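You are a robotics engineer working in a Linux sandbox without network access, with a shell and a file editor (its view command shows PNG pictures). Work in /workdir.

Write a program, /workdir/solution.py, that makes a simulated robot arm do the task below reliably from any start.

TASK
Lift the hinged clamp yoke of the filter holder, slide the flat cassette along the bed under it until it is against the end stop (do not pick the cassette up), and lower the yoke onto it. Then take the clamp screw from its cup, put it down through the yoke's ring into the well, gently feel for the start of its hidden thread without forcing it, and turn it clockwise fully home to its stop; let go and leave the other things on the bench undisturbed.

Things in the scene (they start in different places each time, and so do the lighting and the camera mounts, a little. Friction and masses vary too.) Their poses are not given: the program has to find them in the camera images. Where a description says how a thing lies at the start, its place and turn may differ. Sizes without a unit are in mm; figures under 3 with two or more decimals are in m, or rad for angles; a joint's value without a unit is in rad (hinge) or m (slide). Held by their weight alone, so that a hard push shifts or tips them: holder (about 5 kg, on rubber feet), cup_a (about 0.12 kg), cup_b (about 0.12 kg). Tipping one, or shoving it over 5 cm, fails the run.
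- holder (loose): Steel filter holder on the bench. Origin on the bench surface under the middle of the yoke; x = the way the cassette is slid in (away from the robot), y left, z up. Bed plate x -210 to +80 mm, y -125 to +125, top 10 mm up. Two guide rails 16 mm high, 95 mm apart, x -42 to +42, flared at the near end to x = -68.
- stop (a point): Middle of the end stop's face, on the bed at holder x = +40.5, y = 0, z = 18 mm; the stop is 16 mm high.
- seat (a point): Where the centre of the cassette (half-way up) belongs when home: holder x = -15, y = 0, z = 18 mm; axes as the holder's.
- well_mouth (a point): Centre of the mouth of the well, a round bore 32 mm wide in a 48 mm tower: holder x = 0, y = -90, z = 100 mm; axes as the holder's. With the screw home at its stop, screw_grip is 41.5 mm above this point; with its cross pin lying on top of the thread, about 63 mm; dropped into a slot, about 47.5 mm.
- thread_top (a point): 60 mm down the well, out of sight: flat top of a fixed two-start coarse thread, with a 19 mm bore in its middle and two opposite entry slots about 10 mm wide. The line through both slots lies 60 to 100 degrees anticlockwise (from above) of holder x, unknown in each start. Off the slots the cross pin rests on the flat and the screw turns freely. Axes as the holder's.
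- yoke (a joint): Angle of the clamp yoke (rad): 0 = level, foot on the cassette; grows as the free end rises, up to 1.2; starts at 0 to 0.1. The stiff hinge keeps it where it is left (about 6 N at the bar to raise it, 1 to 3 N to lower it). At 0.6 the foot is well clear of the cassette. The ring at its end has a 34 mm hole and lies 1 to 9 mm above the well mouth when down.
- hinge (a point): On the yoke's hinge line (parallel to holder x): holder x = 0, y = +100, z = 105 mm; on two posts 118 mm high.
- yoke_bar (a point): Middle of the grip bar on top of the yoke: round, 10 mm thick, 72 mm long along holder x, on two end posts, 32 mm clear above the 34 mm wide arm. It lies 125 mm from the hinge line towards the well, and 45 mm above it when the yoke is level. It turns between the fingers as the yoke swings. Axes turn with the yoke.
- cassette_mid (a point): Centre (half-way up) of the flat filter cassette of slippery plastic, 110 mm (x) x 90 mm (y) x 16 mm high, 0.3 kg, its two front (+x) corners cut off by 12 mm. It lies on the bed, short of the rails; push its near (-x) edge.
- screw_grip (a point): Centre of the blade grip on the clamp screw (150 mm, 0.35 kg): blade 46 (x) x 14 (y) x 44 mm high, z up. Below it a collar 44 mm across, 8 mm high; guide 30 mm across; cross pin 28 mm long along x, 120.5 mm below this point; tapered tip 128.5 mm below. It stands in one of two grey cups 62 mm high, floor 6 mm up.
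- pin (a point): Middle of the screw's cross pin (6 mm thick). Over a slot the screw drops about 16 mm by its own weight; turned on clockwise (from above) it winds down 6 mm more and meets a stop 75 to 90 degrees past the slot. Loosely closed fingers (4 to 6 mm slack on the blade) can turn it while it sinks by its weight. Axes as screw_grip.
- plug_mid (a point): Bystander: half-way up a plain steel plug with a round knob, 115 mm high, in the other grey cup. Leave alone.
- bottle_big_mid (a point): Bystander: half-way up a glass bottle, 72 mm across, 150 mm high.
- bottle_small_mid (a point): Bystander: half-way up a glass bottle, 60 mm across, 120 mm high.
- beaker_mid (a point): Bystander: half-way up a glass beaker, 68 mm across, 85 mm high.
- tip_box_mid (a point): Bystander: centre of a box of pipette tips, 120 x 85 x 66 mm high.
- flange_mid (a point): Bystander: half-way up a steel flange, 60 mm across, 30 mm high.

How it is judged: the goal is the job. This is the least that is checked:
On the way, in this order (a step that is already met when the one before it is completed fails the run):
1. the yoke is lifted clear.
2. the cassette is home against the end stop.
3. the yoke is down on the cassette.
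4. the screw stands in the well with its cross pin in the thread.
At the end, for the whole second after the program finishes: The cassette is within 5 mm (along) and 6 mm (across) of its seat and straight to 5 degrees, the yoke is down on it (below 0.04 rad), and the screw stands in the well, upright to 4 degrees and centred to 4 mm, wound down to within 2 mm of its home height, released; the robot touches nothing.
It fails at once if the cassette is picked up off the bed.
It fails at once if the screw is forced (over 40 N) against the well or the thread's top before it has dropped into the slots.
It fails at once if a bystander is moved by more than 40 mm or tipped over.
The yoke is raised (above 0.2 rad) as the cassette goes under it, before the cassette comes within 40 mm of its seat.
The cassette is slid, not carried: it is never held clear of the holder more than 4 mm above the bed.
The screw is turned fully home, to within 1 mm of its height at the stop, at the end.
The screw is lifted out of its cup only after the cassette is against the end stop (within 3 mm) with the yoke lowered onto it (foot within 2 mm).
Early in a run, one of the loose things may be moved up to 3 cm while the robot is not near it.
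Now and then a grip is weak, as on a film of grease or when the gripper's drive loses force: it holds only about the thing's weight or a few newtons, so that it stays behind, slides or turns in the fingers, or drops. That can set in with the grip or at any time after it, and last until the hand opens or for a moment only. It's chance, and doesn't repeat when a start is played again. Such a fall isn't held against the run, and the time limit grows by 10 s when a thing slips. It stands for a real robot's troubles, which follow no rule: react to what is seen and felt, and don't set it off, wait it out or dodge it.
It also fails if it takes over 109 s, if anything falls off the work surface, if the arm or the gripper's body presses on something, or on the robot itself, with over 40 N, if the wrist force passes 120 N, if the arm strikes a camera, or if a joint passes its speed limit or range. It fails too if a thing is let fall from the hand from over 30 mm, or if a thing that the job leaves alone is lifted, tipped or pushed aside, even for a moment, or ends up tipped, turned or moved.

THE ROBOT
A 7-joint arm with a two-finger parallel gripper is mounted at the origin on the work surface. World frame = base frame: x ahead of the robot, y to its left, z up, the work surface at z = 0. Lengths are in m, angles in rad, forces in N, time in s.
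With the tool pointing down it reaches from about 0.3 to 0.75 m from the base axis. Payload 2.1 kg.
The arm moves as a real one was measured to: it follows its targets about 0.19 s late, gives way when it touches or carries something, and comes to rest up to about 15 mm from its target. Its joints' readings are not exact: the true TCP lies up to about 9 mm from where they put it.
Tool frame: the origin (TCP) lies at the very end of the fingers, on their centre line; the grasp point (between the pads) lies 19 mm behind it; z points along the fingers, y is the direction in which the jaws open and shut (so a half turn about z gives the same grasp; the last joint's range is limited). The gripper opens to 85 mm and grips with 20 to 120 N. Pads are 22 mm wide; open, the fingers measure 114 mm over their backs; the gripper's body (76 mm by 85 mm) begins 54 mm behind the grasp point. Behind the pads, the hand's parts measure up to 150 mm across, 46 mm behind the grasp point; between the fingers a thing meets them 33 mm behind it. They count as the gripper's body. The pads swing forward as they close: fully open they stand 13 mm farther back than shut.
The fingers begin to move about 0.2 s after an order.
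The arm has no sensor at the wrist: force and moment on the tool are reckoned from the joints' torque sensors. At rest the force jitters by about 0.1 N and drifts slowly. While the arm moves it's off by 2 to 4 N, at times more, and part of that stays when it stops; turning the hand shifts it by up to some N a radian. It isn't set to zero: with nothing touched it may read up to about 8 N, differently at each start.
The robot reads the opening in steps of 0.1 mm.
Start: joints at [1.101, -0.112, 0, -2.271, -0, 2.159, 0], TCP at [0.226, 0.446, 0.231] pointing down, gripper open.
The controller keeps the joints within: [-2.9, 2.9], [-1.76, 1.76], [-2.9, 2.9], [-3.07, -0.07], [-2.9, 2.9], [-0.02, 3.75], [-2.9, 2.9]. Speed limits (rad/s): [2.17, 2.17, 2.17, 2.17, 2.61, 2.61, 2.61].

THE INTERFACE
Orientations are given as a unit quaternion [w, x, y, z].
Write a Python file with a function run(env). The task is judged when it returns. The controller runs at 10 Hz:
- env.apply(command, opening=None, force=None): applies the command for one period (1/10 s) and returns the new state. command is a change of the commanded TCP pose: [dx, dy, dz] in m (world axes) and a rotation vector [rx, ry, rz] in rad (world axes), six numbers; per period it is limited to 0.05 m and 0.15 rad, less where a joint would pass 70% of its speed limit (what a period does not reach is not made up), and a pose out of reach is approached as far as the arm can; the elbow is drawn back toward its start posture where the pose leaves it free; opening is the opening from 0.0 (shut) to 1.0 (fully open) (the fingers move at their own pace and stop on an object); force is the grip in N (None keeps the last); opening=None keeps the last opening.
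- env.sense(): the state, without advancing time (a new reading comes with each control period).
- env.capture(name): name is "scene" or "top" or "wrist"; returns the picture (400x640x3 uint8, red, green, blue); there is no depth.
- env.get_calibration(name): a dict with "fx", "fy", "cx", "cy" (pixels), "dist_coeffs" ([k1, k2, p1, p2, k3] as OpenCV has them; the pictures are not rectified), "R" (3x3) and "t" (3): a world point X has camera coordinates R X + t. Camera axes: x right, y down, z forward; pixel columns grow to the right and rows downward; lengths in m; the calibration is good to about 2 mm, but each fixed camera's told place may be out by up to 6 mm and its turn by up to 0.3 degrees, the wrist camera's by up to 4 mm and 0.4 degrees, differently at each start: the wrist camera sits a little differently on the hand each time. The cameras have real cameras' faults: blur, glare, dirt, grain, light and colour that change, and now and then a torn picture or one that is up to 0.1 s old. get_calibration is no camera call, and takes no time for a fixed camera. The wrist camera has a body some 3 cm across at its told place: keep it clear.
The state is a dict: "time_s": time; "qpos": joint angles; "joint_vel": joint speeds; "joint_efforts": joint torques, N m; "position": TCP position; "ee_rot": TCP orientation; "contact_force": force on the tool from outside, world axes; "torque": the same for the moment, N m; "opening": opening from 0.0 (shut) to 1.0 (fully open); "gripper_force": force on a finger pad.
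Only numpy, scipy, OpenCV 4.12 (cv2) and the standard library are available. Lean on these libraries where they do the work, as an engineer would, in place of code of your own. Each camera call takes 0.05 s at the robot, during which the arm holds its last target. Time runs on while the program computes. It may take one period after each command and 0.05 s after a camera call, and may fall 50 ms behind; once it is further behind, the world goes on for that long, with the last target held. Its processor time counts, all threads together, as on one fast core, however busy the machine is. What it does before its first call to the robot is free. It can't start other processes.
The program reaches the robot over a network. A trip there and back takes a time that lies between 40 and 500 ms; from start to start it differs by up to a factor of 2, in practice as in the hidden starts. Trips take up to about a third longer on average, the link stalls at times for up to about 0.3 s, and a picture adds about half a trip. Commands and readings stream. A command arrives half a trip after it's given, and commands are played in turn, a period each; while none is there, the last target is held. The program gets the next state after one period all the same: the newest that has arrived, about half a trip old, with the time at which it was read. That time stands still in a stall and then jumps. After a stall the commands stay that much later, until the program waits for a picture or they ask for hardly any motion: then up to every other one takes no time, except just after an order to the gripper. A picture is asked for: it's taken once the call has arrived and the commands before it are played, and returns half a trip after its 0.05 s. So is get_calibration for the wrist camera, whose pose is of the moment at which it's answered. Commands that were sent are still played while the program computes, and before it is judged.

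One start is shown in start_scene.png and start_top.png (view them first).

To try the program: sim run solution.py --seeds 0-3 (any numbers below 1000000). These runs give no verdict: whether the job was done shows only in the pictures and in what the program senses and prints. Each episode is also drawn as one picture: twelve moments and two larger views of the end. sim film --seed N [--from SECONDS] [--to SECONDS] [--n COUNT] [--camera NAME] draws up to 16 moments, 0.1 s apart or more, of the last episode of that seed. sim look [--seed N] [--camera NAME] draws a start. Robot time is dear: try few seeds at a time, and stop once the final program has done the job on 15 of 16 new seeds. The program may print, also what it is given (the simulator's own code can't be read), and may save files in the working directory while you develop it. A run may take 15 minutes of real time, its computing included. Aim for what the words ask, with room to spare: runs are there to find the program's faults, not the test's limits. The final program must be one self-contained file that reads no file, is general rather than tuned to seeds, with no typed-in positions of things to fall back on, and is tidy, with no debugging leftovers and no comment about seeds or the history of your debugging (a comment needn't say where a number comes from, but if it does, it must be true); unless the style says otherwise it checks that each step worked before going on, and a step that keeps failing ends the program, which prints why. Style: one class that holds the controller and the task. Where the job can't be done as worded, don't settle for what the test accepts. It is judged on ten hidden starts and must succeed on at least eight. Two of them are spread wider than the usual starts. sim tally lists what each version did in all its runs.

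View /workdir/start_scene.png

View /workdir/start_top.png

```bash
cd /workdir; ls -la; sim --help; sim run --help; sim film --help; sim look --help; nproc; python3 -c "import cv2,scipy,numpy;print(cv2.__version__,scipy.__version__,numpy.__version__)"; pip list 2>/dev/null
```

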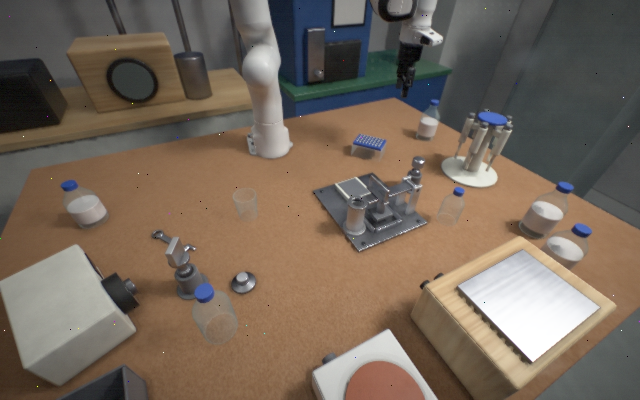

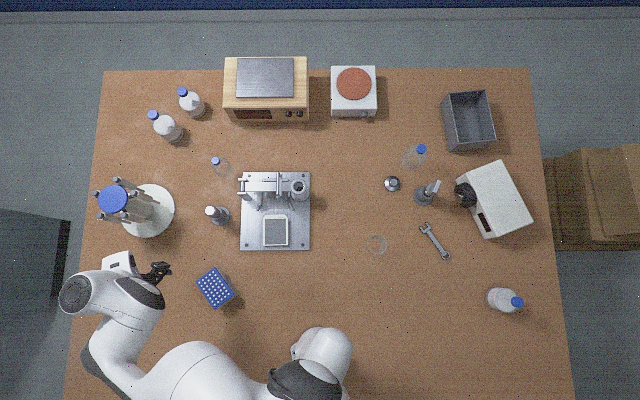

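```text
total 896
drwxr-xr-x  3 agent agent   4096 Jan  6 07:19 .
drwxr-xr-x 23 root  root    4096 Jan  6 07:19 ..
drwxr-xr-x  2 agent agent   4096 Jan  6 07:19 pics
-rw-r--r--  1 agent agent 346575 Jan  1  1970 start_scene.png
-rw-r--r--  1 agent agent 556562 Jan  1  1970 start_top.png
usage: sim [-h] {run,look,film,tally} ...

positional arguments:
  {run,look,film,tally}

options:
  -h, --help            show this help message and exit
usage: sim run [-h] [--seeds SEEDS] [--film] program

positional arguments:
  program

options:
  -h, --help     show this help message and exit
  --seeds SEEDS
  --film
usage: sim film [-h] [--seed SEED] [--from START] [--to STOP] [--n N]
                [--camera CAMERA]

options:
  -h, --help       show this help message and exit
  --seed SEED
  --from START
  --to STOP
  --n N
  --camera CAMERA
usage: sim look [-h] [--seed SEED] [--camera CAMERA]

options:
  -h, --help       show this help message and exit
  --seed SEED
  --camera CAMERA
4
4.12.0 1.16.1 2.3.5
```

```bash
cd /workdir; ls pics; for s in 0 1 2; do sim look --seed $s; done; sim look --seed 0 --camera wrist; ls pics; sim tally
```

```bash
cd /workdir; mkdir -p dev; python3 -c "
import cv2
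a=cv2.imread('start_top.png');b=cv2.imread('start_scene.png')
cv2.imwrite('dev/a.png',cv2.resize(a[140:280,190:460],None,fx=5,fy=5,interpolation=cv2.INTER_CUBIC))
cv2.imwrite('dev/b.png',cv2.resize(b[140:320,140:460],None,fx=4,fy=4,interpolation=cv2.INTER_CUBIC))
"
```

View /workdir/dev/a.png

View /workdir/dev/b.png

```text
picture: /workdir/pics/look_1.png
picture: /workdir/pics/look_2.png
picture: /workdir/pics/look_3.png
picture: /workdir/pics/look_4.png
look_1.png
look_2.png
look_3.png
look_4.png
no runs yet
```

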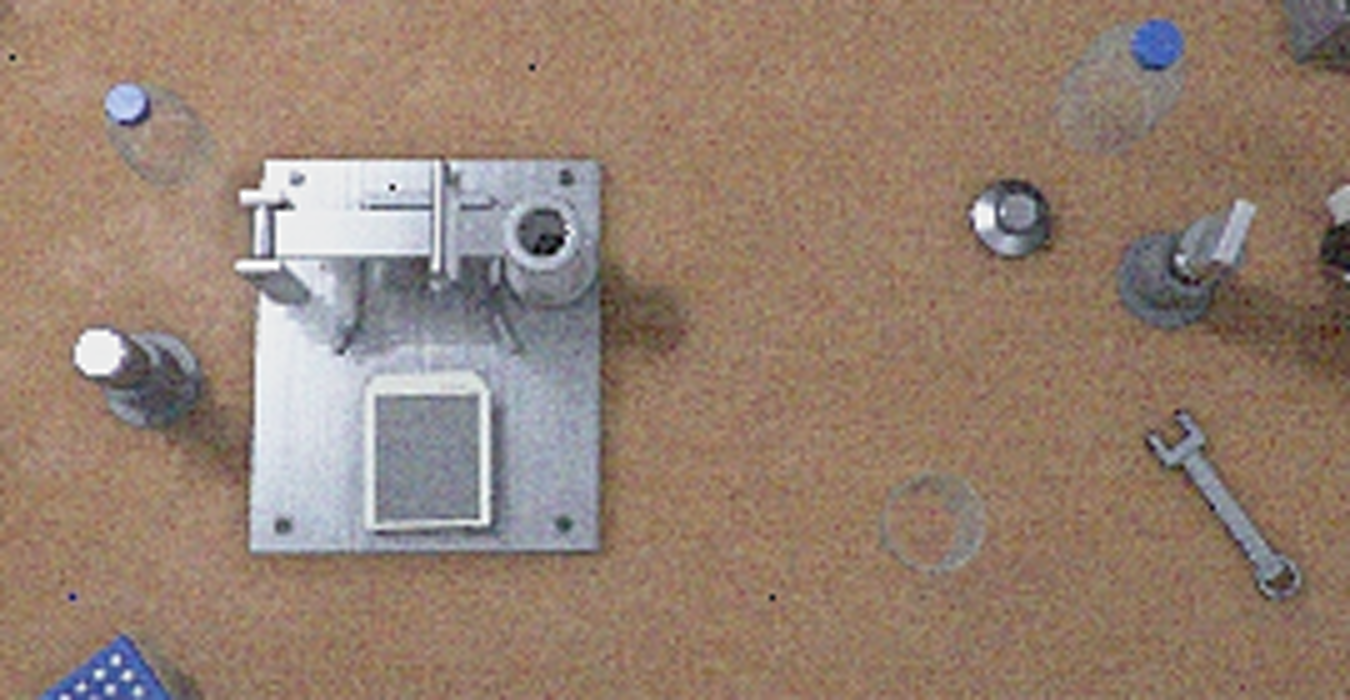

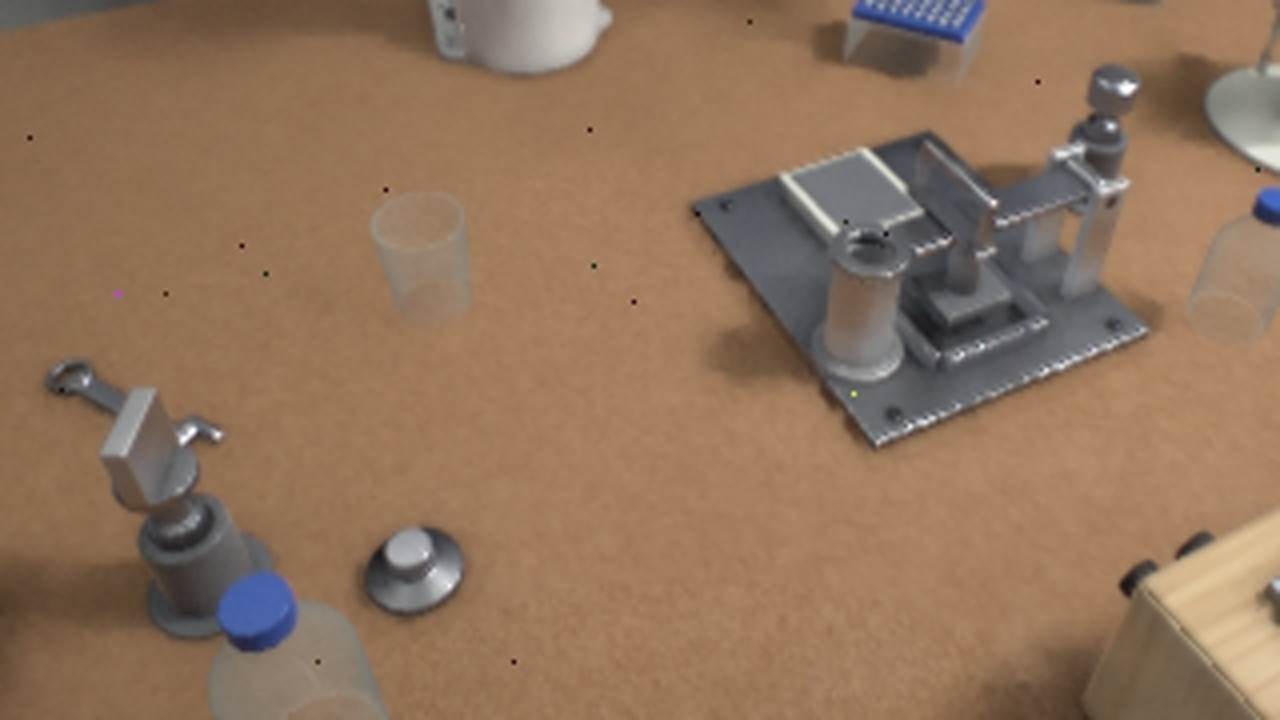

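View /workdir/pics/look_1.png

View /workdir/pics/look_2.png

View /workdir/pics/look_3.png

View /workdir/pics/look_4.png

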